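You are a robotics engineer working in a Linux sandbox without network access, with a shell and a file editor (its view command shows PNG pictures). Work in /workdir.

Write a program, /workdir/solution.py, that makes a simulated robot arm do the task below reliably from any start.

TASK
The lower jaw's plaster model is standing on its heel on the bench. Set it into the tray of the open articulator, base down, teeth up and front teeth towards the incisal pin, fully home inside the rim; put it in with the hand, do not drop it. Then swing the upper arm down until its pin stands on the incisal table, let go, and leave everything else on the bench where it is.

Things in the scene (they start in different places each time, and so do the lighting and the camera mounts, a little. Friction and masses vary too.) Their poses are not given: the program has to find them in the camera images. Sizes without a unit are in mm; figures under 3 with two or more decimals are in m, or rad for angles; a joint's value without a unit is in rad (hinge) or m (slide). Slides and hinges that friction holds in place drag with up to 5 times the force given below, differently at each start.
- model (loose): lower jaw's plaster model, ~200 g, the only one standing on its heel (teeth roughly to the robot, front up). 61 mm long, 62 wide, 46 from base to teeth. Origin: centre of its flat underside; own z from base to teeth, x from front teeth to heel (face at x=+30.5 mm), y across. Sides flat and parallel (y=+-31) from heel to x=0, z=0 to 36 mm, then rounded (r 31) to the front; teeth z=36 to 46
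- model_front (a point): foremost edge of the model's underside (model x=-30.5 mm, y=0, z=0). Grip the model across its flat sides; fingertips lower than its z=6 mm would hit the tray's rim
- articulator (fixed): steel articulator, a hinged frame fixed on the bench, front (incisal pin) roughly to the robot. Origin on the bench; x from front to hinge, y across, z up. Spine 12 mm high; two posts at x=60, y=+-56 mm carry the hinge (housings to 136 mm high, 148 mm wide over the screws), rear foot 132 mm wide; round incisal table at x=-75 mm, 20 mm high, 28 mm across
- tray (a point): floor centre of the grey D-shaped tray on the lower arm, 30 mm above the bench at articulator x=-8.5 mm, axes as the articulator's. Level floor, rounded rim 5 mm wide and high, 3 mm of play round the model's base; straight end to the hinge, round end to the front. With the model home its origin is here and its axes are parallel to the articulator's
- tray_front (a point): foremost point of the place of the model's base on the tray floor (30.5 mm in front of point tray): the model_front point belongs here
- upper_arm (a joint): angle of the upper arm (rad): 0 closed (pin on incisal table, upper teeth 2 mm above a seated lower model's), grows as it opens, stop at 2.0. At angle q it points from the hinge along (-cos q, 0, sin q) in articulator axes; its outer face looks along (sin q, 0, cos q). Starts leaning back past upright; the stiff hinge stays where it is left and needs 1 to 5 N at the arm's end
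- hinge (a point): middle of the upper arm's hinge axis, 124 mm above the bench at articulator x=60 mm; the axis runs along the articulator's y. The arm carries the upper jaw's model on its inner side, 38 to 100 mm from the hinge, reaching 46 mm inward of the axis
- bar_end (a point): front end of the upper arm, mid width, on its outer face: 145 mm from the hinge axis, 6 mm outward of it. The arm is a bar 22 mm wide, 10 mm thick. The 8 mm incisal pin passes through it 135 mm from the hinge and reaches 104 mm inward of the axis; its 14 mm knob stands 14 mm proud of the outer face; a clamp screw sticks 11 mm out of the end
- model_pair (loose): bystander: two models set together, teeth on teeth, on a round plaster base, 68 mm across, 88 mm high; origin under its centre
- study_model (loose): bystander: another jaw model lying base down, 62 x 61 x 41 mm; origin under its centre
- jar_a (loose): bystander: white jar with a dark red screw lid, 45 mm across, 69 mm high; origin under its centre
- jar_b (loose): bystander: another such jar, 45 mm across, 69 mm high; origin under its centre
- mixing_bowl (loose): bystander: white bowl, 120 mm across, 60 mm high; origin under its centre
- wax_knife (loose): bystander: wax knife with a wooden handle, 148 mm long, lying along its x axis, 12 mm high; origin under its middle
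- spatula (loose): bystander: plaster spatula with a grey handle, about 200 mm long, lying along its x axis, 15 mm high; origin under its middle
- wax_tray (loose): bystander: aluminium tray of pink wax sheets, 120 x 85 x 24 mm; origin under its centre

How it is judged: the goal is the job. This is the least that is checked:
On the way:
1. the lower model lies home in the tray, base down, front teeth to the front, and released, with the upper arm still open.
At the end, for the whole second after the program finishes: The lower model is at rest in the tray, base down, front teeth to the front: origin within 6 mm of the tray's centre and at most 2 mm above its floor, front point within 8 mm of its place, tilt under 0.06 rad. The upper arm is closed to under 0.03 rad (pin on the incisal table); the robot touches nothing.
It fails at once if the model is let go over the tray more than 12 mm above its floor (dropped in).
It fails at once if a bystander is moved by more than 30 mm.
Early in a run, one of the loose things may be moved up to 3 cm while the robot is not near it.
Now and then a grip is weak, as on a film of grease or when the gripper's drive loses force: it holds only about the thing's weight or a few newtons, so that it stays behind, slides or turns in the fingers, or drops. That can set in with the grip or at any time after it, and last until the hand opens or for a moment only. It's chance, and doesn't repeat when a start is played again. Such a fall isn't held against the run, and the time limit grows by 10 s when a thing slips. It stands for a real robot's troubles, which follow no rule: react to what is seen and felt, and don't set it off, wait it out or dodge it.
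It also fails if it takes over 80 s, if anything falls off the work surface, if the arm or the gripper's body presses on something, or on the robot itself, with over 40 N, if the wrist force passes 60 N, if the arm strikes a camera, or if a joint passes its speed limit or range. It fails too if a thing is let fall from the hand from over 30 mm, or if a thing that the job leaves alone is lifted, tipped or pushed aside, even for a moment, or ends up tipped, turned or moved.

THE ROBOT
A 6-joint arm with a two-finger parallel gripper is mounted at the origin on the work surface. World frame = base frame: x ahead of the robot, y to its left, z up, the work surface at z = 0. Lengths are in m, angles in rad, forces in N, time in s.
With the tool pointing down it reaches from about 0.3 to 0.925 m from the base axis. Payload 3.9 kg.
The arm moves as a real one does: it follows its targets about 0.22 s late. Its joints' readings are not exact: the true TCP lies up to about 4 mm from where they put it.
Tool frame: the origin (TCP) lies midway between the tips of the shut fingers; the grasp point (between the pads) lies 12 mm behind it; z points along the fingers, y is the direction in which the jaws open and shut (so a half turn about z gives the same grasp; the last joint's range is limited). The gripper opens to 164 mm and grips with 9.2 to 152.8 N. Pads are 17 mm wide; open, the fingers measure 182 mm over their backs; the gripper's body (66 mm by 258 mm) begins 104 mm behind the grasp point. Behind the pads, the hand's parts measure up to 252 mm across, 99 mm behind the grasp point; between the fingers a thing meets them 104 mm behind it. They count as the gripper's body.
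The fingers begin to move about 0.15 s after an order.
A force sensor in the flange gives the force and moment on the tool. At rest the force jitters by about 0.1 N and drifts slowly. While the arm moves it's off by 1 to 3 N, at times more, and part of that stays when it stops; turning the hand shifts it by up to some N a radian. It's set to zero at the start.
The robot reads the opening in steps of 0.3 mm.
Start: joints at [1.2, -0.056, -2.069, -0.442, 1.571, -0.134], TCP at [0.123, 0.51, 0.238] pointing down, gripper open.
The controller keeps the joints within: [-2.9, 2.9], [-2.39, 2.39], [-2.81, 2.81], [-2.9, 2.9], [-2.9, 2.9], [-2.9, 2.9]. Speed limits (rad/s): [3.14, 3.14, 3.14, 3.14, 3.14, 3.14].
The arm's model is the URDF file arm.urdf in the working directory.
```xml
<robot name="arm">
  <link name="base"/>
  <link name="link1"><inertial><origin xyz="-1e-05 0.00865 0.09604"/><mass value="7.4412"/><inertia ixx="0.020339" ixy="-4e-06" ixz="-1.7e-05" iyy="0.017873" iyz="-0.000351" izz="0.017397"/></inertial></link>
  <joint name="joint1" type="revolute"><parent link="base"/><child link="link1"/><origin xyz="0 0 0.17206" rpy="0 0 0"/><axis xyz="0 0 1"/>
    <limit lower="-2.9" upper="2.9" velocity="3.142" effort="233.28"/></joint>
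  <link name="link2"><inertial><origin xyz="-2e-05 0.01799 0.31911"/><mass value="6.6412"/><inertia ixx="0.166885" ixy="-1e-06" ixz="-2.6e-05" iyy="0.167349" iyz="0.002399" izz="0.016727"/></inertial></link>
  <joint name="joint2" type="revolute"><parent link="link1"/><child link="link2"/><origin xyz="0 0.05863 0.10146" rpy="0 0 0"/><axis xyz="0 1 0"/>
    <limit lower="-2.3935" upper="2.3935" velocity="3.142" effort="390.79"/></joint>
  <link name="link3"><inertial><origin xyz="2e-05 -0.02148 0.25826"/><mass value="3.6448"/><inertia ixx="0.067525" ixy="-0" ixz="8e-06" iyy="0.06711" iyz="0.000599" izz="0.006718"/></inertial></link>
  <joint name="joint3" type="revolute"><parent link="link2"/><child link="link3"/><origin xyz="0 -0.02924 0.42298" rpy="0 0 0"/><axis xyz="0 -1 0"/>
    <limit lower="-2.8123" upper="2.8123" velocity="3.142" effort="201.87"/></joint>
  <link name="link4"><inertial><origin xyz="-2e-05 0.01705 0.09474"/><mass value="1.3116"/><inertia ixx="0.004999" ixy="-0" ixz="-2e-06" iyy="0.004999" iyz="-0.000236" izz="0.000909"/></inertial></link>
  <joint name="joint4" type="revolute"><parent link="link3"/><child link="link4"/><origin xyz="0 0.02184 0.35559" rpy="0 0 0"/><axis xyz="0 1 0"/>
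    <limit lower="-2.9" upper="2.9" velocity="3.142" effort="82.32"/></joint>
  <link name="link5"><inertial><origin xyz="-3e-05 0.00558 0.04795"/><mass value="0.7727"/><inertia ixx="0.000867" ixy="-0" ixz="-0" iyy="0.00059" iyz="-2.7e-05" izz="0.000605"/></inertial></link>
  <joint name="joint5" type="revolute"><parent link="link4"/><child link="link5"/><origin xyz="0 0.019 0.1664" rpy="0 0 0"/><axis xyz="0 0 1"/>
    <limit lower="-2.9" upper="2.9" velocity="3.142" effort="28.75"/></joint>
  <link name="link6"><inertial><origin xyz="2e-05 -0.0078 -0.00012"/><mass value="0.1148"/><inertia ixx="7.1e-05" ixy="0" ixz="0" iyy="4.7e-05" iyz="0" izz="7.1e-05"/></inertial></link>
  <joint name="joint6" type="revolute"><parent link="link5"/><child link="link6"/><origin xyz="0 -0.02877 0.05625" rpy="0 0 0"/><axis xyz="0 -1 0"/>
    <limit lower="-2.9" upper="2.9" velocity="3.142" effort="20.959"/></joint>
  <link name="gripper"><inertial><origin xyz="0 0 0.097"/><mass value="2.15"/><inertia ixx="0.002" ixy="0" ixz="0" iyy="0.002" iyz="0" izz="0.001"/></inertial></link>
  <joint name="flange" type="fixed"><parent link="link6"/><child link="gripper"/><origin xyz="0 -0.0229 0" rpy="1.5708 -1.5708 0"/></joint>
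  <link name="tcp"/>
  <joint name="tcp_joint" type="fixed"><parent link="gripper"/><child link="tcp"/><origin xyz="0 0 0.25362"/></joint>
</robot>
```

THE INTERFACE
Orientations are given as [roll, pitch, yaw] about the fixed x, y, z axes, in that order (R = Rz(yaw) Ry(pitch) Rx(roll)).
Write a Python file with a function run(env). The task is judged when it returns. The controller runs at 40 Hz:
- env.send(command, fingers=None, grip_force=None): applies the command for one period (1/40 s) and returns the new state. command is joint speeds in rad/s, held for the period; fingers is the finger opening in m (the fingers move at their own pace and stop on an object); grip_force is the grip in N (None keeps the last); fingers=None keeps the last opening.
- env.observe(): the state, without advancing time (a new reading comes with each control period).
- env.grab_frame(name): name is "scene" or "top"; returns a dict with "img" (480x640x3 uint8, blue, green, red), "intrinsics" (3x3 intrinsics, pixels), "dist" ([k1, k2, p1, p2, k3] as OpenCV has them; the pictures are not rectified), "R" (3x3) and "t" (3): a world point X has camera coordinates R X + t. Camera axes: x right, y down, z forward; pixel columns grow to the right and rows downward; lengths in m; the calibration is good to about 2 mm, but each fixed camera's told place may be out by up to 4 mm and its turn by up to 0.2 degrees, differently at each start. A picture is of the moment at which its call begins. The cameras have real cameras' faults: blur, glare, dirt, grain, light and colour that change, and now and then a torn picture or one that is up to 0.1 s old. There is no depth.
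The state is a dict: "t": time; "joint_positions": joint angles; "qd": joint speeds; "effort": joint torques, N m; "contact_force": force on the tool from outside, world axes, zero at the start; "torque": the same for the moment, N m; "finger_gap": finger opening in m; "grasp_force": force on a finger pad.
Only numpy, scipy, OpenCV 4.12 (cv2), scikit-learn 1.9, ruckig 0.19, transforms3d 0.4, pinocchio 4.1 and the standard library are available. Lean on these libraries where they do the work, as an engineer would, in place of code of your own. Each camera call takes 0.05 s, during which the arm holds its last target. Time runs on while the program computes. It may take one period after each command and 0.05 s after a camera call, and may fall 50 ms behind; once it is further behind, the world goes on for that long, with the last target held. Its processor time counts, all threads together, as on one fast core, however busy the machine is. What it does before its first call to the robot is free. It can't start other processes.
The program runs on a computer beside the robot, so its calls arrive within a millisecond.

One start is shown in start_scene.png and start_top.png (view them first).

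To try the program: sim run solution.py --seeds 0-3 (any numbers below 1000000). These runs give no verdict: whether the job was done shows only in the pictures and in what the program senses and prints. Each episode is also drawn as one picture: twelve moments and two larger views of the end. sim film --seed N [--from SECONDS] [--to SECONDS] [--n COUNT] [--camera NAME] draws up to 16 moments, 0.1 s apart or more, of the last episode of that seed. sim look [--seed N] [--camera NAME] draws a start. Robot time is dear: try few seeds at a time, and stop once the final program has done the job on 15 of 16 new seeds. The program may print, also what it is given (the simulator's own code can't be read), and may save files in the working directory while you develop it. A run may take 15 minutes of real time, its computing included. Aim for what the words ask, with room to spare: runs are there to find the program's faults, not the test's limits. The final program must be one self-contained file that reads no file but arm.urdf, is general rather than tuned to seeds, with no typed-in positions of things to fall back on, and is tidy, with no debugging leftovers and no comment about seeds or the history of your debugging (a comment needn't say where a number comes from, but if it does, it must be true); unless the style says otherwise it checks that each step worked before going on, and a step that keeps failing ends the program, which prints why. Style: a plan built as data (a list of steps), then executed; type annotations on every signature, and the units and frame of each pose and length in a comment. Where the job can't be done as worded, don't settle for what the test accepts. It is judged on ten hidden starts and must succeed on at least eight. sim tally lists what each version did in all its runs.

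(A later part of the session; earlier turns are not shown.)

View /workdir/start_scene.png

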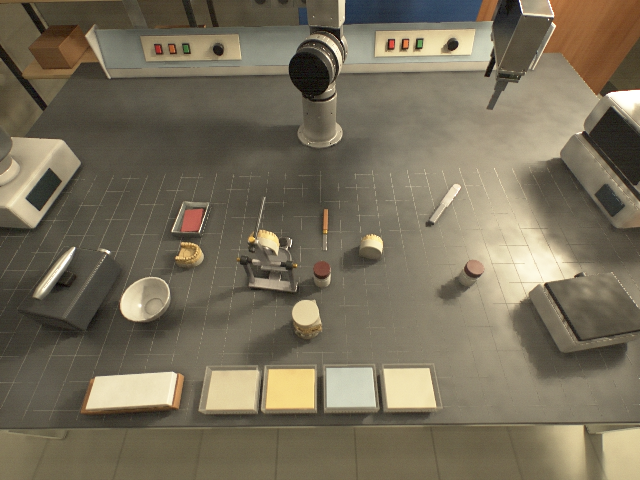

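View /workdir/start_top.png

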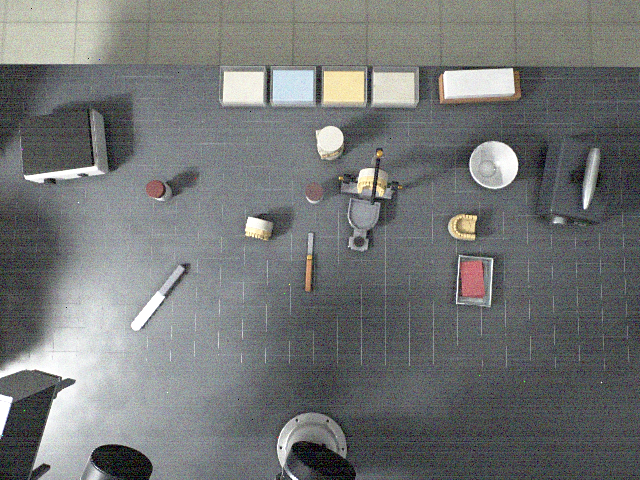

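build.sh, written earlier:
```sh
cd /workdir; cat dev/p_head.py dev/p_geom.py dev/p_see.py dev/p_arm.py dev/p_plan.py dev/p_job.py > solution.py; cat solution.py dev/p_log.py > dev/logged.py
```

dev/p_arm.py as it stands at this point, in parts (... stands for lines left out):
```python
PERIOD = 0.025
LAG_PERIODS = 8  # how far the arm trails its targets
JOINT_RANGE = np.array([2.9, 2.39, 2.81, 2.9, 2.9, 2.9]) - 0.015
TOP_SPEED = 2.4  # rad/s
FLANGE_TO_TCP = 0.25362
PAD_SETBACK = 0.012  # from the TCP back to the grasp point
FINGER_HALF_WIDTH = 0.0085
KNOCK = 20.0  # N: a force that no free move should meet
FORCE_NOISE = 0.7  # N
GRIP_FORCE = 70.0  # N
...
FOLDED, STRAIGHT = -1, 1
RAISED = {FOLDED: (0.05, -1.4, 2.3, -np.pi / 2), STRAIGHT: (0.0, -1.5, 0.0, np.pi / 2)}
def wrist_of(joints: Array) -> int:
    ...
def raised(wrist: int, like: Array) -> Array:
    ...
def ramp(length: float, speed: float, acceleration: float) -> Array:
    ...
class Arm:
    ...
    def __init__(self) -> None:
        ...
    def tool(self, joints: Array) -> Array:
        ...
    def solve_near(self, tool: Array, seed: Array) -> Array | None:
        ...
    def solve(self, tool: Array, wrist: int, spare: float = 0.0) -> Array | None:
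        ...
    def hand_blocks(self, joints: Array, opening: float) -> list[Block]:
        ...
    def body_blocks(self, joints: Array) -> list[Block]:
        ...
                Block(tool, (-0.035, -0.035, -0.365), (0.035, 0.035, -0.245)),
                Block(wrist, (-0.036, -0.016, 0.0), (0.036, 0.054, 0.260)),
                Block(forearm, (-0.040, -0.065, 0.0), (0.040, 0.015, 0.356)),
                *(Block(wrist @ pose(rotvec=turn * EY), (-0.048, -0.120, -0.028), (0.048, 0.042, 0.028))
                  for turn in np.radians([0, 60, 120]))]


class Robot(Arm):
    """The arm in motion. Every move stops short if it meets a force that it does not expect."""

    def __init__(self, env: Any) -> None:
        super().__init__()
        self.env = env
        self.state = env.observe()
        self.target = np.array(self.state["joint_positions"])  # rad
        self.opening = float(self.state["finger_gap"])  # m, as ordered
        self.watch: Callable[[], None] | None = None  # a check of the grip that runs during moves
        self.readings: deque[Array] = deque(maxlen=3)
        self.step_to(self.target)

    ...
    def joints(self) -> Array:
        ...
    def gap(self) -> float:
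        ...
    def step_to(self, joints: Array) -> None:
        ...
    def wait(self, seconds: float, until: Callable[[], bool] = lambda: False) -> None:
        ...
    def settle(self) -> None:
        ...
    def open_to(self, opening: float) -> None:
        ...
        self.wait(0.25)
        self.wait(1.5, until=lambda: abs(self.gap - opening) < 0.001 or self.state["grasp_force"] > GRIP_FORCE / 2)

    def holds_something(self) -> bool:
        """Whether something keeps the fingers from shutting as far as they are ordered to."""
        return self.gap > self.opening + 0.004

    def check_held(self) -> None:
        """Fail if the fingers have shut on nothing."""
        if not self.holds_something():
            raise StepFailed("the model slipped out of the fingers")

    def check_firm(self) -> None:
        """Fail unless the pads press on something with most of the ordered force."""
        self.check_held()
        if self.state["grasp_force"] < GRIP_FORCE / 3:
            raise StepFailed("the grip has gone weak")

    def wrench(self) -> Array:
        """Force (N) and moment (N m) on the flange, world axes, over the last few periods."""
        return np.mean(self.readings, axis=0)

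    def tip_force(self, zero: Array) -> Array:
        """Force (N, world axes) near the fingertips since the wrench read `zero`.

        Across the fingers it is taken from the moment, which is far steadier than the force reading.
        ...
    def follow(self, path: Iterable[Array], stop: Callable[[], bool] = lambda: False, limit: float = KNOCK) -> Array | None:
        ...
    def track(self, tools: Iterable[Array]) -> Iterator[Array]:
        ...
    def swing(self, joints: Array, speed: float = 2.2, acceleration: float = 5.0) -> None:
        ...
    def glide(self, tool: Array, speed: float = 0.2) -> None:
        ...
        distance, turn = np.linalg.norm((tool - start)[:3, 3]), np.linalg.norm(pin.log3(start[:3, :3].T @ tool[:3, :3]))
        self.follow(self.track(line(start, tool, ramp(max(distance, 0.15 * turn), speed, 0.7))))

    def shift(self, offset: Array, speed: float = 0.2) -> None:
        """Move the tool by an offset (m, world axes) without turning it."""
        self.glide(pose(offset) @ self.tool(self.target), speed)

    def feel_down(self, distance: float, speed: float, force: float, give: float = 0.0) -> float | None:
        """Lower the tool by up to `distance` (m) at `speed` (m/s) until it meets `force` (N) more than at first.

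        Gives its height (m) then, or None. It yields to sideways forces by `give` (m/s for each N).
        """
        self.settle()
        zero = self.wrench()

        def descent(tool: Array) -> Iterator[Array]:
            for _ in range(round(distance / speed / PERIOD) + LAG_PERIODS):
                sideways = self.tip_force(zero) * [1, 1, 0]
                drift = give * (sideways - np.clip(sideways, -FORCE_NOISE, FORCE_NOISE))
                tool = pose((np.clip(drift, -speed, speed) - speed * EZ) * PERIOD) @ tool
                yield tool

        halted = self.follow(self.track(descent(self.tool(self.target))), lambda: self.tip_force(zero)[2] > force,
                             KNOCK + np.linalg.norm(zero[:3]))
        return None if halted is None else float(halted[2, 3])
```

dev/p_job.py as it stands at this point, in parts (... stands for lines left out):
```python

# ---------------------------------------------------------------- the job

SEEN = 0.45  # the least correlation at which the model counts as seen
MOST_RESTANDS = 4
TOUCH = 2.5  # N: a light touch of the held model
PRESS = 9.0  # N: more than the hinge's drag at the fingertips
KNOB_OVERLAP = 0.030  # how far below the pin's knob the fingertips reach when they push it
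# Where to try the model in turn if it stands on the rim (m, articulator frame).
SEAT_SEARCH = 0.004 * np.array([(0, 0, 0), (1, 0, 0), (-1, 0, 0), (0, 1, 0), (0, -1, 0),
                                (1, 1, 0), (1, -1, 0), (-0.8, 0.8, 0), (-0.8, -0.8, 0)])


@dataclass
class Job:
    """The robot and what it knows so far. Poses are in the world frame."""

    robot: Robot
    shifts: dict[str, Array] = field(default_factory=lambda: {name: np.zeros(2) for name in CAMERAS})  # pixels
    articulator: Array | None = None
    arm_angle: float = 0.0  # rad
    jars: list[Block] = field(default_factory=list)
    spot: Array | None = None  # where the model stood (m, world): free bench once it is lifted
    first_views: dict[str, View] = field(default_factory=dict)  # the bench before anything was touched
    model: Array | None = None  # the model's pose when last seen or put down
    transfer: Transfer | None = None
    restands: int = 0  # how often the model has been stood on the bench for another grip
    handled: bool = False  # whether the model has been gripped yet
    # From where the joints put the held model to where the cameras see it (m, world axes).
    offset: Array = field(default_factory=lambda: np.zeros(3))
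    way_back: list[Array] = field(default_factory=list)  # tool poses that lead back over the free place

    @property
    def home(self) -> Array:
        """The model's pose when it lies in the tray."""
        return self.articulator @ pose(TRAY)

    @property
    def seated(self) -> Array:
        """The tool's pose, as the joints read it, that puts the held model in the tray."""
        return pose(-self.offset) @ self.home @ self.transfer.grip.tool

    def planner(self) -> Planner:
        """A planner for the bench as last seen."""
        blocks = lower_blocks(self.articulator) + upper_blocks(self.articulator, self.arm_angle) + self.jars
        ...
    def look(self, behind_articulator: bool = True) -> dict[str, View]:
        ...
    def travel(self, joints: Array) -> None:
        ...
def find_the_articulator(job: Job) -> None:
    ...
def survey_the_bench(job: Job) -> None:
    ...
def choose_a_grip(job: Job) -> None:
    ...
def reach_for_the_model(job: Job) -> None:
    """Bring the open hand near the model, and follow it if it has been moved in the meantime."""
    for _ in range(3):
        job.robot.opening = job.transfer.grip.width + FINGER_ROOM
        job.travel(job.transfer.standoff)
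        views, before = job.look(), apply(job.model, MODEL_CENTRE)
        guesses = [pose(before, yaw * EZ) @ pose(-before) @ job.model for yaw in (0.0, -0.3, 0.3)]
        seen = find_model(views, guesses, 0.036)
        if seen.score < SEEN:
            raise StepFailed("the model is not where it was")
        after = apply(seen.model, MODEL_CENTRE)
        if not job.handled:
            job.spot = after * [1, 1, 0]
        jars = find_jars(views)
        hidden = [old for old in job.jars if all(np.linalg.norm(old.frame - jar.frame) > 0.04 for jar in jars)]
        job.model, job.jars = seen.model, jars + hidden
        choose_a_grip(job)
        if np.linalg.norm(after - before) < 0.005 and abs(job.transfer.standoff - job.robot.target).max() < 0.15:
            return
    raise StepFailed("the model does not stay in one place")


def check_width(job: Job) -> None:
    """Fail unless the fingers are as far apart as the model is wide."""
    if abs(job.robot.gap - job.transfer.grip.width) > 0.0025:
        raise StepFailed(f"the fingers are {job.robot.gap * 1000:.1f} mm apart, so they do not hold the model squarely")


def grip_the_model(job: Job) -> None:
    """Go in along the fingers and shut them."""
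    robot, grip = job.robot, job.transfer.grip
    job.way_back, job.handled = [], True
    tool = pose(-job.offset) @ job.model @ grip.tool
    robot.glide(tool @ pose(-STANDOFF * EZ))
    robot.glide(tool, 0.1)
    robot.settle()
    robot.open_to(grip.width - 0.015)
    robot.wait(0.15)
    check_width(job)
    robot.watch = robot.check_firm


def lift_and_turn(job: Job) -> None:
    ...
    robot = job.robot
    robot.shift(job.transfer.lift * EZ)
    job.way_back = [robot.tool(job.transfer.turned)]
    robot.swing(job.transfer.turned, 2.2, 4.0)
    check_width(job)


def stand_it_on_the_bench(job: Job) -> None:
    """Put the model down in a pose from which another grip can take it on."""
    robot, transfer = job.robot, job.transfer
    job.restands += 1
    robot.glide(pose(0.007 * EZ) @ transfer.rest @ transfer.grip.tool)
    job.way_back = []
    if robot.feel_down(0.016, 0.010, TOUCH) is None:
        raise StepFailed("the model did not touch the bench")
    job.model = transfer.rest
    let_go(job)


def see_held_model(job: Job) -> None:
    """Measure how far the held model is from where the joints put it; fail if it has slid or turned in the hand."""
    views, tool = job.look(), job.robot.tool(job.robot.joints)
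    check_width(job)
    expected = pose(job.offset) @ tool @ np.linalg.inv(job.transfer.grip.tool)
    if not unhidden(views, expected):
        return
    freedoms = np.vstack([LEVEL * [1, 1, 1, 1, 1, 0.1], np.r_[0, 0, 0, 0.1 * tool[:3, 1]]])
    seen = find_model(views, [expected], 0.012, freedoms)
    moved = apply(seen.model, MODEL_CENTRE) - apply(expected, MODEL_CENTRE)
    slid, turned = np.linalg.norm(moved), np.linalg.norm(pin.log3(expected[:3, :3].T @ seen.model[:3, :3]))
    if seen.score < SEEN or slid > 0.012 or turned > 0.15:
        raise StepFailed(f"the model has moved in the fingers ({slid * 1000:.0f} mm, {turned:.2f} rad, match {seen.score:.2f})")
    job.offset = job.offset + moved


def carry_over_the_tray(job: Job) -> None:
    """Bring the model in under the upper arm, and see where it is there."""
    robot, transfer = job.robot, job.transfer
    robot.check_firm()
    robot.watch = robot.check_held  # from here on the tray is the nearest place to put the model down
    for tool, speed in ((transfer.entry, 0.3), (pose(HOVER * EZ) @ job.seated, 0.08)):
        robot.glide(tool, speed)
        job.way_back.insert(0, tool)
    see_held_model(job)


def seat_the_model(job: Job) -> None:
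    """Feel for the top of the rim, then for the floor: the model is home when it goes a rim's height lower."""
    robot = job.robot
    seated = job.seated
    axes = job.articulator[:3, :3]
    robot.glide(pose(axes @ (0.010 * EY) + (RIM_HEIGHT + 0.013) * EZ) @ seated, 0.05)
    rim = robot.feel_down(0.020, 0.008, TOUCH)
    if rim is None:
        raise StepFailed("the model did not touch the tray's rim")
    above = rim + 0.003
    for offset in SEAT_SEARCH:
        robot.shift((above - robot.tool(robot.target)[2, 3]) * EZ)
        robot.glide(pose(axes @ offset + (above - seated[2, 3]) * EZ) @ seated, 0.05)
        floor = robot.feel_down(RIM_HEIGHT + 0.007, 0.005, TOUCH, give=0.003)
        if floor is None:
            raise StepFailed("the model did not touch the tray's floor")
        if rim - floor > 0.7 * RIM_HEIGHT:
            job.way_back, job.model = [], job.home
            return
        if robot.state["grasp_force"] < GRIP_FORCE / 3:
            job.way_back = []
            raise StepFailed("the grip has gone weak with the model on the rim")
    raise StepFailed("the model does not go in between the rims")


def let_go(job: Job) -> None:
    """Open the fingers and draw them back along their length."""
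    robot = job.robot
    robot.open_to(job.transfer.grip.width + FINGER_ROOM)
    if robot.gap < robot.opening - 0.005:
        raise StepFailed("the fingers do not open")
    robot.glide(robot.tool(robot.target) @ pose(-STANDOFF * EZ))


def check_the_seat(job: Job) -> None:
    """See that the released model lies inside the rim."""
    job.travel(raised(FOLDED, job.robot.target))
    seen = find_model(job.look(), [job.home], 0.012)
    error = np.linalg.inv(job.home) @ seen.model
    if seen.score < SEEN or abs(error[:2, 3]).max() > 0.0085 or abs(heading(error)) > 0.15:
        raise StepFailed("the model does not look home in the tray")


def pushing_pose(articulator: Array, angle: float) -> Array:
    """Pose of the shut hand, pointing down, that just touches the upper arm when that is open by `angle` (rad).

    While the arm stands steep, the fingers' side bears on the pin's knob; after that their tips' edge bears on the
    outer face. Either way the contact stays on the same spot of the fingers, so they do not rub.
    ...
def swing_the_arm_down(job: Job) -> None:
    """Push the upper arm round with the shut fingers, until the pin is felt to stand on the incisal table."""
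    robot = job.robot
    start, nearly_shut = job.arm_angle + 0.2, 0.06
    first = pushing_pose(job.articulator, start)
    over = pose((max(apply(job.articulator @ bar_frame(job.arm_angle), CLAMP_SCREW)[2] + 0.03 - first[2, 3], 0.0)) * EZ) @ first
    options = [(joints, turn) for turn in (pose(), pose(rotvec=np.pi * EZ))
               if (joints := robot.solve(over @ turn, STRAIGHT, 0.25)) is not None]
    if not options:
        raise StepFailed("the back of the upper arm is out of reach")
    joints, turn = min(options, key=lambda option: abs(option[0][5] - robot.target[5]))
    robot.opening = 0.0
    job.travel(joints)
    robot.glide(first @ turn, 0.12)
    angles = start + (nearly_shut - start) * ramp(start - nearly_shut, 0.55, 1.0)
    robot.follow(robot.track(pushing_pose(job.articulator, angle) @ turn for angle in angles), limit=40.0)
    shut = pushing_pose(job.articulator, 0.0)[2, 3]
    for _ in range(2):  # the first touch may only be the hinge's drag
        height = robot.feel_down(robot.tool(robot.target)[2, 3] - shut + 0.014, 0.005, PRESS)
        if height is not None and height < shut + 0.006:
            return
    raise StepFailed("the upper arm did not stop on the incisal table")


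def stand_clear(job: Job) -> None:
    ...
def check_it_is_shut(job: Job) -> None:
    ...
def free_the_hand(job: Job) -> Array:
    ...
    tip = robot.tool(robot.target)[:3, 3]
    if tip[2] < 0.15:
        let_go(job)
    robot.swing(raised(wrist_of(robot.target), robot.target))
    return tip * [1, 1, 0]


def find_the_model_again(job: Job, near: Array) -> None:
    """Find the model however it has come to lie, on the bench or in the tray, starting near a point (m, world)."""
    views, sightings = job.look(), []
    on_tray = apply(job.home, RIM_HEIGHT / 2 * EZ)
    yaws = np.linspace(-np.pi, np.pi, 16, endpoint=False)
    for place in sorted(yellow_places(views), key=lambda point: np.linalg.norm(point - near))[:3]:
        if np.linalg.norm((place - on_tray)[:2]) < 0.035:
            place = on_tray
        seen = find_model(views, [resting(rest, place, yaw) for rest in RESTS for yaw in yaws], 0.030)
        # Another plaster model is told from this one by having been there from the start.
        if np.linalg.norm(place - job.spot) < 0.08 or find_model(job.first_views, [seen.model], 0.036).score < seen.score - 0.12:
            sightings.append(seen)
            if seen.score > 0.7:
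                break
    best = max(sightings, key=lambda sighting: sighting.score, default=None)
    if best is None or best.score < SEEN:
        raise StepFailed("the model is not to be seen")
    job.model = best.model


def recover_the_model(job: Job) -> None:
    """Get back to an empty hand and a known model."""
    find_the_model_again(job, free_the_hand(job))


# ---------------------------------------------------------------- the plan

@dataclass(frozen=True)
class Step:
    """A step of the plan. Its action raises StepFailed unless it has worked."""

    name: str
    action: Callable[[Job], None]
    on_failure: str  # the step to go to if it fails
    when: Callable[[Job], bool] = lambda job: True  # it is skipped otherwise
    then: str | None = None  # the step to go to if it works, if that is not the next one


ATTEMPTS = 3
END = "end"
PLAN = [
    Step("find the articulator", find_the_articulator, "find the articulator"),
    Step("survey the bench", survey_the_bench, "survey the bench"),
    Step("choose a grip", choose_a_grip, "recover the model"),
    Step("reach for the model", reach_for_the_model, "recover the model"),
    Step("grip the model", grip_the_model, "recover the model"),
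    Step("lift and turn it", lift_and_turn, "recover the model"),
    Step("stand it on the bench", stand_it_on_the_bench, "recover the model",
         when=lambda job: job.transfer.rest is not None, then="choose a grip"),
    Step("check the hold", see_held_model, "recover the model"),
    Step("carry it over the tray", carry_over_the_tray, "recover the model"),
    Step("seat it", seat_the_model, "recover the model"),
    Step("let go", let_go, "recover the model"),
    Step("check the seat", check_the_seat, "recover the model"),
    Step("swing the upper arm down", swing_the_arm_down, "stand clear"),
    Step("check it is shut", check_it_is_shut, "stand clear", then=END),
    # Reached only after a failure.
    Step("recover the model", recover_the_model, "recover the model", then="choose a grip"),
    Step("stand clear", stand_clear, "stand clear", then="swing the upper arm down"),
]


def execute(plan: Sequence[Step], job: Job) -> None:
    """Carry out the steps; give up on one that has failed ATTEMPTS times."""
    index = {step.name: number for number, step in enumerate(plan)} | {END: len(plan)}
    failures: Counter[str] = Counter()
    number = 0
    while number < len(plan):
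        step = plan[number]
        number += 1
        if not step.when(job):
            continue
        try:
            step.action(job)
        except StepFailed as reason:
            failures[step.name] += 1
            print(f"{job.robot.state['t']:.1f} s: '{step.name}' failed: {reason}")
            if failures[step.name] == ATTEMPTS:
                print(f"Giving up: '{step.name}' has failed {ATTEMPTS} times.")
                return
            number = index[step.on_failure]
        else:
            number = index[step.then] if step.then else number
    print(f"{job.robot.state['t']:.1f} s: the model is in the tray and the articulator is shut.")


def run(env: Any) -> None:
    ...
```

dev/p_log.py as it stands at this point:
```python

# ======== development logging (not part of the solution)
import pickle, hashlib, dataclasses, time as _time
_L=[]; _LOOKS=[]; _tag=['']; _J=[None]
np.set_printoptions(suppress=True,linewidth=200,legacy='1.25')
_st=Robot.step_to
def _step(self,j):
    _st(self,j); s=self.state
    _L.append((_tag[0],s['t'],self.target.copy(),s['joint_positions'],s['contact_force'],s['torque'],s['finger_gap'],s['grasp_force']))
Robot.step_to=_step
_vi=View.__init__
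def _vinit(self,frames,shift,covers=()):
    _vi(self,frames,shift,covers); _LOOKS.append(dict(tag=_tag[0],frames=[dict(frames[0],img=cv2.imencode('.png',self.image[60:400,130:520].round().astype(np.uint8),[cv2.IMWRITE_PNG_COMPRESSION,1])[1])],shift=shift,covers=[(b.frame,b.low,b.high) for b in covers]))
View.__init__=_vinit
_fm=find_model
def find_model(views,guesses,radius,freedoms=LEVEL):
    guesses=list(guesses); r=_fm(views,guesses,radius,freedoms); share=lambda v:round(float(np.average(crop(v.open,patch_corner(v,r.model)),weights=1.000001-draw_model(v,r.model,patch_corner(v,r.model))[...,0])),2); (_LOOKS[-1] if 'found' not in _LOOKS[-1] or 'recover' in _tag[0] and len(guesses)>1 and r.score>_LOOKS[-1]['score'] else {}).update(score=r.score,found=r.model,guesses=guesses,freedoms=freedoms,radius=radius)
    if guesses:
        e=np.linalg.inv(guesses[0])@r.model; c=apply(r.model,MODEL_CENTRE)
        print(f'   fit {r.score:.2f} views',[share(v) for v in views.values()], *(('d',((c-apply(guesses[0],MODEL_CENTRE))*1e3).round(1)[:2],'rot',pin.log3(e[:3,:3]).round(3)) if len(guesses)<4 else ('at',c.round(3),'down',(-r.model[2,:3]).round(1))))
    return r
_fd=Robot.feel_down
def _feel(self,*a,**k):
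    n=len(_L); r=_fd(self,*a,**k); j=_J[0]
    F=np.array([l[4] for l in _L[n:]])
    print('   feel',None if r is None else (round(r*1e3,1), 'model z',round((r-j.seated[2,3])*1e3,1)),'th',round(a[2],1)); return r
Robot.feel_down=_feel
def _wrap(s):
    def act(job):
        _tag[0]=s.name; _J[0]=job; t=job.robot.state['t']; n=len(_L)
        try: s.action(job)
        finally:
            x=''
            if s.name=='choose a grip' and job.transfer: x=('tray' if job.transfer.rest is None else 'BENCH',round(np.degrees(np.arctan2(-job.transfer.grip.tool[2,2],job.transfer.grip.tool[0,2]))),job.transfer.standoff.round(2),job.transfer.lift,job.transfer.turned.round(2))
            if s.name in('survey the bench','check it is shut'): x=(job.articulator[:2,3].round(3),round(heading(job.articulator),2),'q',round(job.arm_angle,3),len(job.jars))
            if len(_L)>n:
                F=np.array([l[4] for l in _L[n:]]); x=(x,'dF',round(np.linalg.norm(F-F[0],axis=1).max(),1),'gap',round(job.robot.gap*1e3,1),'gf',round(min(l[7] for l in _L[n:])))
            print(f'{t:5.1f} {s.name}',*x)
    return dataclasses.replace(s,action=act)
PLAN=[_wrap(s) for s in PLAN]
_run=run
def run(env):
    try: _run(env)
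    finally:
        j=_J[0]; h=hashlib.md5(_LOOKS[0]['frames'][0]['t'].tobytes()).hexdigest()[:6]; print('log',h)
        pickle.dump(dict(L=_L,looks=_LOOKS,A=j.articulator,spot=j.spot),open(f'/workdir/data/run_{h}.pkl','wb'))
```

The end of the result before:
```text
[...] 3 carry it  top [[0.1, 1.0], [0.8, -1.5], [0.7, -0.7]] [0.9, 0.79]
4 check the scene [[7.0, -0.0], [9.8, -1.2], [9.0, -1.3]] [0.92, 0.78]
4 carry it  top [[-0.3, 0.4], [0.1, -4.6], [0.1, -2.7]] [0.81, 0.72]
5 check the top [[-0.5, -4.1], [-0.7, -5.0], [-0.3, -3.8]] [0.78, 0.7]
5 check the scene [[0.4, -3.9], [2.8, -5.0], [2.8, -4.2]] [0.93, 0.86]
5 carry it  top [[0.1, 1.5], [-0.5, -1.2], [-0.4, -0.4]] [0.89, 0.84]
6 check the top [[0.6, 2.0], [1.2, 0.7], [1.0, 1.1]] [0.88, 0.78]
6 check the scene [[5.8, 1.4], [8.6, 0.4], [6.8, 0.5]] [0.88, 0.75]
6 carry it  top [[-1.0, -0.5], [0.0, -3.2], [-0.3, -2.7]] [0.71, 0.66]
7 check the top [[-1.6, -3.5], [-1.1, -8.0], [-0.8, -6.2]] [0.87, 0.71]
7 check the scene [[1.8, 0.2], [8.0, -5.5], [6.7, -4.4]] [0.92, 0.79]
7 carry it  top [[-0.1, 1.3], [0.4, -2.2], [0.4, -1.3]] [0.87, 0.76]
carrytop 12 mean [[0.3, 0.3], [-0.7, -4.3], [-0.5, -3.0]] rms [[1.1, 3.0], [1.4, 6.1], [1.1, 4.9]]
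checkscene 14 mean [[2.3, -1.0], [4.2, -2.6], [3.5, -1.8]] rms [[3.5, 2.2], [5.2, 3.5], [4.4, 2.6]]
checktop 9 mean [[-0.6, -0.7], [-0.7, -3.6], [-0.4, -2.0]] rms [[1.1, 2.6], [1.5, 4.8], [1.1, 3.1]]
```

```bash
cd /workdir; python3 - <<'E'
exec(open('dev/sub.py').read())
s=open('dev/p_arm.py').read(); s=s[:s.index("    def feel_down(")]+'''    def feel_down(self, distance: float, speed: float, force: float, give: float = 0.0) -> Touch | None:
        """Lower the tool by up to `distance` (m) at `speed` (m/s) until it meets `force` (N) more than at first.

        It yields to sideways forces by `give` (m/s for each N).
        """
        self.settle()
        zero = self.wrench(6)

        def descent(tool: Array) -> Iterator[Array]:
            for _ in range(round(distance / speed / PERIOD) + LAG_PERIODS):
                sideways = self.tip_force(zero) * [1, 1, 0]
                drift = give * (sideways - np.clip(sideways, -FORCE_NOISE, FORCE_NOISE))
                tool = pose((np.clip(drift, -speed, speed) - speed * EZ) * PERIOD) @ tool
                yield tool

        halted = self.follow(self.track(descent(self.tool(self.target))), lambda: self.tip_force(zero)[2] > force,
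                             KNOCK + np.linalg.norm(zero[:3]))
        return None if halted is None else Touch(halted, self.wrench(6) - zero)

'''
open('dev/p_arm.py','w').write(s)
sub('p_arm.py',("class Robot(Arm):",'''@dataclass(frozen=True)
class Touch:
    """The tool's pose at a touch, and the force (N) and moment (N m) that it put on the flange, in world axes."""

    tool: Array
    wrench: Array

    @property
    def height(self) -> float:
        """The tool's height (m) above the bench."""
        return float(self.tool[2, 3])

    def place(self, origin: Array) -> Array:
        """Roughly where the touch was, as a level offset (m, world axes) from a point (m, world) at its height."""
        axis, force, moment = self.tool[:3, 2], self.wrench[:3], self.wrench[3:]
        lever = origin - apply(self.tool, -FLANGE_TO_TCP * EZ)
        along = (axis - axis[2] * EZ) / np.linalg.norm(axis[:2])
        across, load = np.cross(EZ, along), max(force[2], 1.0)
        # Across the hand it is taken from the moment about the fingers' axis, which force noise hardly disturbs.
        about = moment - np.cross(lever, force)
        return (-(about @ across) * along + (about @ axis) / (along @ axis) * across) / load


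class Robot(Arm):'''),("deque(maxlen=3)","deque(maxlen=6)"),
('''    def wrench(self) -> Array:
        """Force (N) and moment (N m) on the flange, world axes, over the last few periods."""
        return np.mean(self.readings, axis=0)''','''    def wrench(self, periods: int = 2) -> Array:
        """Force (N) and moment (N m) on the flange, world axes, averaged over the last few periods."""
        return np.mean(list(self.readings)[-periods:], axis=0)'''),
("""        if self.state["grasp_force"] < GRIP_FORCE / 3:
            raise""","""        if self.grip_is_weak():
            raise"""),
("    def check_held(",'''    def grip_is_weak(self) -> bool:
        """Whether the pads press with much less than the ordered force."""
        return self.state["grasp_force"] < GRIP_FORCE / 3

    def check_held('''),("Fail unless the pads press on something with most of the ordered force.","Fail if the fingers have shut on nothing or press too weakly."))
between('p_job.py',"# Where to try the model in turn","@dataclass\nclass Job",'''ON_THE_RIM = np.array([0.011, 0.011, 0.0])  # an offset (m, articulator axes) at which the model cannot enter the tray
HOME_DEPTH = 0.7 * RIM_HEIGHT  # how far below the rim's top the model must go to be inside it
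SEAT_STEP = 0.0035  # how far to move away from the part of the rim that is in the way
# How far each camera's measure of the held model can be off (m, world axes). The slanting one takes height for x.
VIEW_ERROR = {"top": np.array([0.0012, 0.003, 1.0]), "scene": np.array([0.004, 0.0025, 1.0])}


''')
sub('p_job.py',("    # From where the joints put the held model to where the cameras see it (m, world axes).\n    offset: Array = field(default_factory=lambda: np.zeros(3))\n",
"    # From where the joints put the held model to where a camera saw it (m, world axes), with the camera's name.\n    offsets: list[tuple[str, Array]] = field(default_factory=list)\n"),
("    @property\n    def seated",'''    @property
    def offset(self) -> Array:
        """The best estimate of how far the held model is from where the joints put it (m, world axes)."""
        if not self.offsets:
            return np.zeros(3)
        return np.average([offset for _, offset in self.offsets], 0, [VIEW_ERROR[name] ** -2 for name, _ in self.offsets])

    @property
    def seated'''))
between('p_job.py',"def grip_the_model","def stand_it_on",'''def shut_the_fingers(job: Job) -> None:
    """Grip the model where the hand is."""
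    robot = job.robot
    robot.open_to(job.transfer.grip.width - 0.015)
    robot.wait(0.15)
    check_width(job)
    robot.watch = robot.check_firm


def grip_the_model(job: Job) -> None:
    """Go in along the fingers and shut them."""
    robot = job.robot
    job.way_back, job.gripped_at = [], pose(-job.offset) @ job.model @ job.transfer.grip.tool
    robot.glide(job.gripped_at @ pose(-STANDOFF * EZ))
    robot.glide(job.gripped_at, 0.1)
    robot.settle()
    shut_the_fingers(job)


def lift_the_model(job: Job) -> None:
    """Lift the model straight up."""
    job.robot.shift(job.transfer.lift * EZ)


def grip_afresh(job: Job) -> None:
    """Open and shut the fingers again, provided that the model has not left the place where it stood."""
    robot = job.robot
    robot.watch = None
    if robot.tool(robot.target)[2, 3] > job.gripped_at[2, 3] + 0.005:
        raise StepFailed("the model has already been moved")
    robot.glide(job.gripped_at, 0.03)
    robot.open_to(job.transfer.grip.width + FINGER_ROOM)
    shut_the_fingers(job)


def turn_the_model(job: Job) -> None:
    """Turn the model as it is to be put down, over its free place."""
    job.way_back = [job.robot.tool(job.transfer.turned)]
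    job.robot.swing(job.transfer.turned, 2.2, 4.0)
    check_width(job)


''')
between('p_job.py',"def see_held_model","def carry_over",'''def see_held_model(job: Job, least_score: float = SEEN) -> None:
    """Measure how far the held model is from where the joints put it; fail if it has slid or turned in the hand."""
    views, tool = job.look(), job.robot.tool(job.robot.joints)
    check_width(job)
    told = tool @ np.linalg.inv(job.transfer.grip.tool)
    expected = pose(job.offset) @ told
    freedoms = np.vstack([LEVEL * [1, 1, 1, 1, 1, 0.1], np.r_[0, 0, 0, 0.1 * tool[:3, 1]]])
    seen = {name: find_model({name: view}, [expected], 0.012, freedoms)
            for name, view in views.items() if unhidden({name: view}, expected)}
    if not seen:
        return
    best = max(seen.values(), key=lambda sighting: sighting.score)
    error = np.linalg.inv(expected) @ best.model
    slid, turned = np.linalg.norm(apply(error, MODEL_CENTRE) - MODEL_CENTRE), np.linalg.norm(pin.log3(error[:3, :3]))
    if best.score < least_score or slid > 0.012 or turned > 0.17:
        raise StepFailed(f"the model has moved in the fingers ({slid * 1000:.0f} mm, {turned:.2f} rad, match {best.score:.2f})")
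    job.offsets += [(name, apply(sighting.model, MODEL_CENTRE) - apply(told, MODEL_CENTRE))
                    for name, sighting in seen.items() if sighting.score > least_score]


''')
between('p_job.py',"def seat_the_model","def let_go",'''def seat_the_model(job: Job) -> None:
    """Feel for the top of the rim, then for the floor: the model is home when it goes a rim's height lower."""
    robot, seated = job.robot, job.seated
    touches: list[Touch] = []

    def try_at(offset: Array) -> Touch:
        """Lower the model with the tool moved level by `offset` (m, world axes) from `seated`."""
        if touches:
            above = max(touch.height for touch in touches) + 0.002
            robot.shift((above - robot.tool(robot.target)[2, 3]) * EZ)
        else:
            above = seated[2, 3] + RIM_HEIGHT + 0.013
        robot.glide(pose(offset + (above - seated[2, 3]) * EZ) @ seated, 0.06)
        touch = robot.feel_down(0.012 if touches else 0.020, 0.006 if touches else 0.008, TOUCH, give=0.003)
        if touch is None:
            raise StepFailed("the model did not touch the tray")
        touches.append(touch)
        return touch

    def is_home(touch: Touch) -> bool:
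        return max(other.height for other in touches) - touch.height > HOME_DEPTH

    on_the_rim, offset = job.articulator[:3, :3] @ ON_THE_RIM, np.zeros(3)
    try_at(on_the_rim)
    for attempt in range(7):
        touch = try_at(offset)
        if is_home(touch):
            job.way_back, job.model = [], job.home
            return
        if robot.grip_is_weak():
            job.way_back = []
            raise StepFailed("the grip has gone weak with the model on the rim")
        contact = np.clip(touch.place(apply(touch.tool @ np.linalg.inv(job.transfer.grip.tool), np.zeros(3))), -0.03, 0.03)
        offset = offset - SEAT_STEP * contact / np.linalg.norm(contact)
        if attempt == 2:  # a model that is held askew shows the rim's full height only on its lower side
            try_at(-on_the_rim)
        lowest = min(touches, key=lambda other: other.height)
        if is_home(lowest):
            offset = (lowest.tool - seated)[:3, 3] * [1, 1, 0]
    raise StepFailed("the model does not go in between the rims")


''')
between('p_job.py',"        height = robot.feel_down(robot.tool(robot.target)[2, 3] - shut","def find_the_model_again",'''        touch = robot.feel_down(robot.tool(robot.target)[2, 3] - shut + 0.014, 0.004, PRESS)
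        if touch is not None and touch.height < shut + 0.006:
            return
    raise StepFailed("the upper arm did not stop on the incisal table")


def lift_the_hand_off(job: Job) -> None:
    """Raise the hand above the upper arm's reach."""
    job.robot.shift(max(0.3 - job.robot.tool(job.robot.target)[2, 3], 0.0) * EZ, 0.35)


def measure_the_arm(job: Job) -> None:
    """Swing the hand out of the cameras' way and measure the upper arm's angle."""
    lift_the_hand_off(job)
    aside = raised(wrist_of(job.robot.target), job.robot.target)
    aside[0] = np.copysign(0.6, -aside[0])
    job.robot.swing(aside)
    job.arm_angle = find_arm_angle(job.look(behind_articulator=False), job.articulator)


def check_it_is_shut(job: Job) -> None:
    """See that the upper arm has stayed down."""
    measure_the_arm(job)
    if job.arm_angle > 0.12:
        raise StepFailed(f"the upper arm is still open by {job.arm_angle:.2f} rad")


def put_it_down(job: Job) -> bool:
    """Take the model back to its free place and lower it, if it is still held; whether it still is then."""
    robot = job.robot
    robot.watch = None
    robot.wait(0.2)
    while job.way_back and robot.holds_something():
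        robot.glide(job.way_back.pop(0), 0.3)
        if not job.way_back:
            robot.shift(min(0.05 - robot.tool(robot.target)[2, 3], 0.0) * EZ, 0.06)
    job.way_back = []
    if robot.holds_something():
        robot.feel_down(robot.tool(robot.target)[2, 3] - 0.013, 0.012, TOUCH)
    return robot.holds_something()


''')
between('p_job.py',"    best = max(sightings,","# ---------------------------------------------------------------- the plan",'''    return max(sightings, key=lambda sighting: sighting.score, default=Sighting(np.eye(4), 0.0))


def recover_the_model(job: Job) -> None:
    """Get back to an empty hand and a model whose pose is known."""
    robot = job.robot
    was_put_down = put_it_down(job)
    tip = robot.tool(robot.target)[:3, 3]
    if tip[2] < 0.15:
        let_go(job)
    seen = search_for_the_model(job, tip) if was_put_down else None
    if seen is None or seen.score < CLEARLY_SEEN:
        robot.swing(raised(wrist_of(robot.target), robot.target))
        seen = search_for_the_model(job, tip)
    if seen.score < SEEN:
        raise StepFailed("the model is not to be seen")
    job.model = seen.model


''')
sub('p_job.py',("def find_the_model_again(job: Job, near: Array) -> None:","def search_for_the_model(job: Job, near: Array) -> Sighting:"),
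("if seen.score > 0.7:","if seen.score > CLEARLY_SEEN:"),("SEEN = 0.45  # the least correlation at which the model counts as seen","GLIMPSED, SEEN, CLEARLY_SEEN = 0.3, 0.45, 0.66  # correlations of the drawn model with the pictures"),
("        job.way_back.insert(0, tool)\n    see_held_model(job)","        job.way_back.insert(0, tool)\n    see_held_model(job, GLIMPSED)"),
("if seen.score < SEEN or abs(error[:2, 3])","if seen.score < GLIMPSED or abs(error[:2, 3])"),
("    handled: bool = False  # whether the model has been gripped yet\n","    gripped_at: Array | None = None  # the tool's pose at the last grip\n"),("if not job.handled:","if job.gripped_at is None:"),
("PRESS = 9.0","PRESS = 8.5"))
between('p_job.py',"ATTEMPTS = 3","def execute",'''END = "end"
RECOVER = "recover the model"
LATE = 72.0  # s: after this there is no time for a last look
PLAN = [
    Step("find the articulator", find_the_articulator, "find the articulator"),
    Step("survey the bench", survey_the_bench, "survey the bench"),
    Step("choose a grip", choose_a_grip, RECOVER),
    Step("reach for the model", reach_for_the_model, RECOVER),
    Step("grip it", grip_the_model, RECOVER),
    Step("lift it", lift_the_model, "grip it afresh", attempts=8),
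    Step("turn it", turn_the_model, RECOVER, attempts=5),
    Step("stand it on the bench", stand_it_on_the_bench, RECOVER,
         when=lambda job: job.transfer.rest is not None, then="choose a grip"),
    Step("check the hold", see_held_model, RECOVER),
    Step("carry it over the tray", carry_over_the_tray, RECOVER),
    Step("seat it", seat_the_model, RECOVER),
    Step("let go", let_go, RECOVER),
    Step("check the seat", check_the_seat, RECOVER),
    Step("swing the upper arm down", swing_the_arm_down, "measure the upper arm"),
    Step("lift the hand off", lift_the_hand_off, "lift the hand off"),
    Step("check it is shut", check_it_is_shut, "measure the upper arm", when=lambda job: job.robot.state["t"] < LATE),
    Step("report", report, END, then=END),
    # Reached only after a failure.
    Step("grip it afresh", grip_afresh, RECOVER, attempts=5, then="lift it"),
    Step(RECOVER, recover_the_model, RECOVER, then="choose a grip"),
    Step("measure the upper arm", measure_the_arm, "measure the upper arm", then="swing the upper arm down"),
]


''')
sub('p_job.py',("    when: Callable[[Job], bool] =","    attempts: int = 3  # the program ends when it has failed this often\n    when: Callable[[Job], bool] ="),
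("give up on one that has failed ATTEMPTS times","give up on one that keeps failing"),("== ATTEMPTS","== step.attempts"),("{ATTEMPTS}","{step.attempts}"),
("""    print(f"{job.robot.state['t']:.1f} s: the model is in the tray and the articulator is shut.")\n""",""),
("# ---------------------------------------------------------------- the plan",'''def report(job: Job) -> None:
    """Say that the job is done."""
    print(f"{job.robot.state['t']:.1f} s: the model is in the tray and the articulator is shut.")


# ---------------------------------------------------------------- the plan'''))
sub('p_log.py',("print('   feel',None if r is None else (round(r*1e3,1), 'model z',round((r-j.seated[2,3])*1e3,1)),'th',round(a[2],1)); return r",
"R=j.articulator[:3,:3].T; print('   feel',*(['None'] if r is None else (round(r.height*1e3,1), (R@(r.tool-j.seated)[:3,3]*1e3).round(1),'F',(R@r.wrench[:3]).round(1),*(('cop',(R@r.place(apply(r.tool@np.linalg.inv(j.transfer.grip.tool),np.zeros(3)))*1e3)[:2].round(),'off',(j.offset[:2]*1e3).round(1)) if _tag[0]=='seat it' else ())))); return r"),
("print(f'{t:5.1f} {s.name}',*x)","s.name in ('find the articulator','report','lift the hand off') or print(f'{t:5.1f} {s.name}',*x)"))
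E
sh dev/build.sh; time sim run dev/logged.py --seeds 9-13
```

```text
seed 9: ran (39.02 s, 0.79 s of it while the program computed)
  peaks (forces smoothed over 0.04 s; joint_speed as a share of its limit): {'wrist_N': 23.47, 'joint_speed': 0.7}
  printed:
       fit 0.73 views [1.0, 1.0] at [0.581 0.142 0.028] down [ 1. -0. -0.]
      0.2 survey the bench (array([ 0.59 , -0.125]), 0.13, 'q', 1.7, 4) dF 0.5 gap 164.0 gf 0
      1.3 choose a grip tray 30 [ 0.07  0.68 -1.29  2.22 -1.65 -0.13] 0.05 [-0.19  0.44 -1.9   1.44 -2.14  2.76]
       fit 0.81 views [0.0, 1.0] d [17.8  7.4] rot [-0.014  0.     0.   ]
       fit 0.81 views [0.0, 1.0] d [ 0.1 -0. ] rot [-0.  0.  0.]
      1.3 reach for the model  dF 6.5 gap 90.1 gf 0
      7.8 grip it  dF 1.7 gap 61.7 gf 0
     10.4 lift it  dF 5.7 gap 61.7 gf 70
     11.0 turn it  dF 5.0 gap 61.7 gf 70
       fit 0.41 views [0.86] d [-3.1  3.5] rot [-0.     0.071 -0.004]
       fit 0.77 views [0.7] d [-0.5  1.4] rot [0.    0.085 0.006]
     13.0 check the hold  dF 1.0 gap 61.7 gf 70
       fit 0.59 views [0.68] d [-1.6  4. ] rot [-0.     0.026 -0.006]
     13.5 carry it over the tray  dF 3.0 gap 61.7 gf 70
       feel 55.9 [11.5 10.5  9.4] F [-1.8  1.   9.1] cop [ 36. -23.] off [-2.   3.1]
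       feel 51.1 [ 0.5 -0.4  4.6] F [-1.6  0.5  6.6] cop [ 28. -25.] off [-2.   3.1]
     16.4 seat it  dF 10.0 gap 61.7 gf 70
     21.6 let go  dF 6.0 gap 90.1 gf 0
       fit 0.52 views [0.88, 0.01] d [-0.5  4.4] rot [ 0.    -0.    -0.089]
     22.9 check the seat  dF 6.1 gap 90.1 gf 0
       feel 132.1 [-42.6   3.   85.6] F [-14.6   6.   15.7]
     24.4 swing the upper arm down  dF 22.7 gap 0.6 gf 0
     35.6 check it is shut (array([ 0.59 , -0.125]), 0.13, 'q', 0.05, 4) dF 5.3 gap 0.6 gf 0
    37.4 s: the model is in the tray and the articulator is shut.
    log 5e87fb
seed 10: ran (48.32 s, 0.99 s of it while the program computed)
  peaks (forces smoothed over 0.04 s; joint_speed as a share of its limit): {'wrist_N': 24.65, 'joint_speed': 0.7}
  printed:
       fit 0.81 views [1.0, 1.0] at [ 0.554 -0.19   0.028] down [ 1. -0. -0.]
      0.2 survey the bench (array([0.605, 0.14 ]), -0.17, 'q', 1.82, 3) dF 0.7 gap 164.0 gf 0
      1.3 choose a grip tray 40 [-0.81  0.71 -1.4   2.15 -2.13 -0.84] 0.07500000000000001 [-0.23  0.55 -1.64  1.74 -1.12 -2.73]
       fit 0.82 views [1.0, 1.0] d [  6.8 -19.9] rot [-0.002  0.     0.   ]
       fit 0.82 views [1.0, 1.0] d [ 0.  -0.1] rot [-0.005  0.     0.   ]
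      1.3 reach for the model  dF 6.7 gap 90.1 gf 0
      8.5 grip it  dF 2.0 gap 61.7 gf 0
     11.1 lift it  dF 5.3 gap 61.7 gf 70
     11.8 turn it  dF 3.2 gap 61.7 gf 70
       fit 0.55 views [0.49] d [-1.3  6.1] rot [0.    0.003 0.   ]
     13.3 check the hold  dF 1.2 gap 61.7 gf 70
     13.8 carry it over the tray  dF 3.4 gap 61.7 gf 70
       feel 54.9 [11.6 11.2 10.1] F [-2.1  0.9  8.4] cop [ 34. -22.] off [-1.3  6.1]
       feel 54.1 [0.7 0.3 9.4] F [0.8 1.1 3.9] cop [ 16. -21.] off [-1.3  6.1]
       feel 54.1 [-1.3  3.1  9.3] F [-0.5  0.7  6.6] cop [-10. -14.] off [-1.3  6.1]
       feel 53.3 [0.8 5.8 8.5] F [-0.1  0.3  6.7] cop [-13.  11.] off [-1.3  6.1]
       feel 54.8 [-10.3 -10.7  10. ] F [-3.3 -0.2 10.5] cop [ 30. -16.] off [-1.3  6.1]
       feel 50.1 [3.2 3.5 5.3] F [-2.6  0.1  7.9] cop [ 34. -21.] off [-1.3  6.1]
     17.0 seat it  dF 10.6 gap 61.7 gf 70
     30.1 let go  dF 7.9 gap 90.1 gf 0
       fit 0.72 views [0.99, 0.0] d [-0.8  3.2] rot [ 0.    -0.    -0.038]
     31.3 check the seat  dF 4.8 gap 90.1 gf 0
       feel 132.1 [-40.1   6.2  87.3] F [-14.8  -4.7  14.9]
     32.7 swing the upper arm down  dF 24.3 gap 0.6 gf 0
     45.0 check it is shut (array([0.605, 0.14 ]), -0.17, 'q', 0.04, 3) dF 5.7 gap 0.6 gf 0
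    46.7 s: the model is in the tray and the articulator is shut.
    log 6bb19f
seed 11: ran (39.08 s, 0.81 s of it while the program computed)
  peaks (forces smoothed over 0.04 s; joint_speed as a share of its limit): {'wrist_N': 24.58, 'joint_speed': 0.7}
  printed:
       fit 0.82 views [1.0, 1.0] at [ 0.528 -0.125  0.028] down [ 1. -0. -0.]
      0.2 survey the bench (array([0.546, 0.158]), -0.23, 'q', 1.73, 4) dF 0.7 gap 164.0 gf 0
      1.3 choose a grip tray 30 [-0.45  0.57 -1.51  2.13 -1.7  -0.22] 0.05 [-0.07  0.45 -1.89  1.44 -1.01 -2.77]
       fit 0.80 views [0.91, 1.0] d [-8.4 25.5] rot [-0.006  0.     0.   ]
       fit 0.81 views [0.89, 1.0] d [-0.1 -0.2] rot [-0.003  0.     0.   ]
      1.3 reach for the model  dF 7.5 gap 90.1 gf 0
      7.8 grip it  dF 2.8 gap 61.7 gf 0
     10.3 lift it  dF 5.9 gap 61.7 gf 70
     11.0 turn it  dF 6.8 gap 61.7 gf 70
       fit 0.65 views [0.41] d [-5.8 -0. ] rot [ 0.    -0.039  0.001]
       fit 0.80 views [0.66] d [-2.3 -1.2] rot [-0.     0.001 -0.004]
     12.8 check the hold  dF 1.1 gap 61.7 gf 70
       fit 0.46 views [0.76] d [-1.3  0.3] rot [-0.     0.051 -0.003]
     13.3 carry it over the tray  dF 3.1 gap 61.7 gf 70
       feel 58.1 [11.6 11.4 11.6] F [-3.1  0.5 10. ] cop [30. 18.] off [-6.2 -0.6]
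       feel 53.2 [0.5 0.4 6.7] F [-3.3 -0.9  9. ] cop [40. 23.] off [-6.2 -0.6]
     16.2 seat it  dF 10.8 gap 61.7 gf 70
     21.2 let go  dF 10.0 gap 90.1 gf 0
       fit 0.56 views [0.97, 0.02] d [ 1.5 -6.5] rot [0.    0.    0.073]
     22.5 check the seat  dF 5.1 gap 90.1 gf 0
       feel 132.1 [-44.8  -1.8  85.6] F [-14.8  -5.1  15.4]
     23.9 swing the upper arm down  dF 26.7 gap 0.6 gf 0
     35.8 check it is shut (array([0.546, 0.158]), -0.23, 'q', 0.035, 3) dF 5.9 gap 0.6 gf 0
    37.5 s: the model is in the tray and the articulator is shut.
    log 94136f
seed 12: ran (38.98 s, 0.78 s of it while the program computed)
  peaks (forces smoothed over 0.04 s; joint_speed as a share of its limit): {'wrist_N': 22.85, 'joint_speed': 0.7}
  printed:
       fit 0.86 views [1.0, 1.0] at [0.539 0.202 0.028] down [ 1. -0. -0.]
      0.2 survey the bench (array([ 0.564, -0.181]), -0.17, 'q', 1.785, 3) dF 0.5 gap 164.0 gf 0
      1.3 choose a grip tray 40 [ 0.52  0.67 -1.41  2.07 -1.13  0.59] 0.05 [-0.02  0.51 -1.72  1.72 -2.03  2.71]
       fit 0.85 views [1.0, 1.0] d [-12.9   8.9] rot [-0.009  0.     0.   ]
       fit 0.86 views [1.0, 1.0] d [-0.  0.] rot [-0.  0.  0.]
      1.3 reach for the model  dF 5.3 gap 90.1 gf 0
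      7.6 grip it  dF 2.1 gap 61.7 gf 0
     10.1 lift it  dF 5.2 gap 61.7 gf 70
     10.7 turn it  dF 4.8 gap 61.7 gf 70
       fit 0.65 views [0.82] d [-3.5  1.6] rot [-0.     0.11  -0.006]
       fit 0.85 views [0.59] d [-0.3 -0.6] rot [-0.    -0.055 -0.001]
     12.4 check the hold  dF 1.6 gap 61.7 gf 70
       fit 0.72 views [0.78] d [1.7 6.8] rot [-0.    -0.028 -0.005]
     12.9 carry it over the tray  dF 2.7 gap 61.7 gf 70
       feel 53.6 [11.6 10.8  8.8] F [-3.3  1.3 12.7] cop [  4. -12.] off [-2.5  2.3]
       feel 48.8 [ 0.6 -0.2  4. ] F [-3.8  0.5  9.6] cop [ 40. -22.] off [-2.5  2.3]
     16.2 seat it  dF 12.4 gap 61.7 gf 70
     21.5 let go  dF 9.8 gap 90.1 gf 0
       fit 0.77 views [0.99, 0.24] d [0.7 3.7] rot [0.    0.    0.047]
     22.8 check the seat  dF 4.2 gap 90.1 gf 0
       feel 132.1 [-42.6   1.7  87.3] F [-16.    3.3  15.7]
     24.2 swing the upper arm down  dF 24.0 gap 0.6 gf 0
     35.5 check it is shut (array([ 0.564, -0.181]), -0.17, 'q', 0.01, 3) dF 5.7 gap 0.6 gf 0
    37.4 s: the model is in the tray and the articulator is shut.
    log bf8280
seed 13: ran (41.59 s, 1.04 s of it while the program computed)
  peaks (forces smoothed over 0.04 s; joint_speed as a share of its limit): {'wrist_N': 24.94, 'joint_speed': 0.7}
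  printed:
       fit 0.84 views [1.0, 1.0] at [0.582 0.196 0.028] down [ 1. -0. -0.]
      0.2 survey the bench (array([ 0.545, -0.124]), -0.12, 'q', 1.81, 3) dF 0.9 gap 164.0 gf 0
      1.3 choose a grip tray 30 [ 0.4   0.86 -1.    2.41 -1.26 -2.56] 0.05 [ 0.11  0.43 -1.88  1.37 -1.75 -0.11]
       fit 0.85 views [1.0, 1.0] d [ -6.4 -27.3] rot [ 0.004 -0.    -0.   ]
       fit 0.85 views [1.0, 1.0] d [ 0.1 -0. ] rot [-0.007  0.     0.   ]
      1.3 reach for the model  dF 6.8 gap 90.1 gf 0
      8.1 grip it  dF 1.9 gap 61.7 gf 0
     10.7 lift it  dF 0.6 gap 62.0 gf 22
    10.8 s: 'lift it' failed: the grip has gone weak
     10.8 grip it afresh  dF 1.2 gap 61.7 gf 0
     11.9 lift it  dF 4.7 gap 61.7 gf 70
     12.6 turn it  dF 5.4 gap 61.7 gf 70
       fit 0.67 views [0.83] d [-4.8  2.9] rot [-0.     0.092 -0.005]
       fit 0.78 views [0.77] d [0.4 0.3] rot [-0.     0.085 -0.001]
     14.4 check the hold  dF 1.3 gap 61.7 gf 70
       fit 0.74 views [0.73] d [1.4 6.1] rot [-0.   -0.01 -0.  ]
     14.9 carry it over the tray  dF 3.3 gap 61.7 gf 70
       feel 55.9 [11.6 10.8  9.4] F [-2.3  0.9  9.6] cop [ 23. -16.] off [-3.7  3.1]
       feel 50.9 [ 0.6 -0.2  4.4] F [-2.6  0.3  7.1] cop [ 60. -22.] off [-3.7  3.1]
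     17.9 seat it  dF 10.5 gap 61.7 gf 70
     23.2 let go  dF 8.5 gap 90.1 gf 0
       fit 0.77 views [0.91, 0.13] d [1.7 2.5] rot [ 0.    -0.    -0.007]
     24.5 check the seat  dF 3.8 gap 90.1 gf 0
       feel 132.1 [-43.8   2.6  85.6] F [-16.1   2.1  16.4]
     26.1 swing the upper arm down  dF 25.3 gap 0.6 gf 0
     38.1 check it is shut (array([ 0.545, -0.124]), -0.12, 'q', 0.01, 3) dF 5.0 gap 0.6 gf 0
    40.0 s: the model is in the tray and the articulator is shut.
    log 2c8a77
seed 9 drawn, picture: /workdir/pics/film_34_9.png
seed 10 drawn, picture: /workdir/pics/film_34_10.png
seed 11 drawn, picture: /workdir/pics/film_34_11.png
seed 12 drawn, picture: /workdir/pics/film_34_12.png
seed 13 drawn, picture: /workdir/pics/film_34_13.png
5 run

real	3m19.239s
user	0m0.056s
sys	0m0.009s
```

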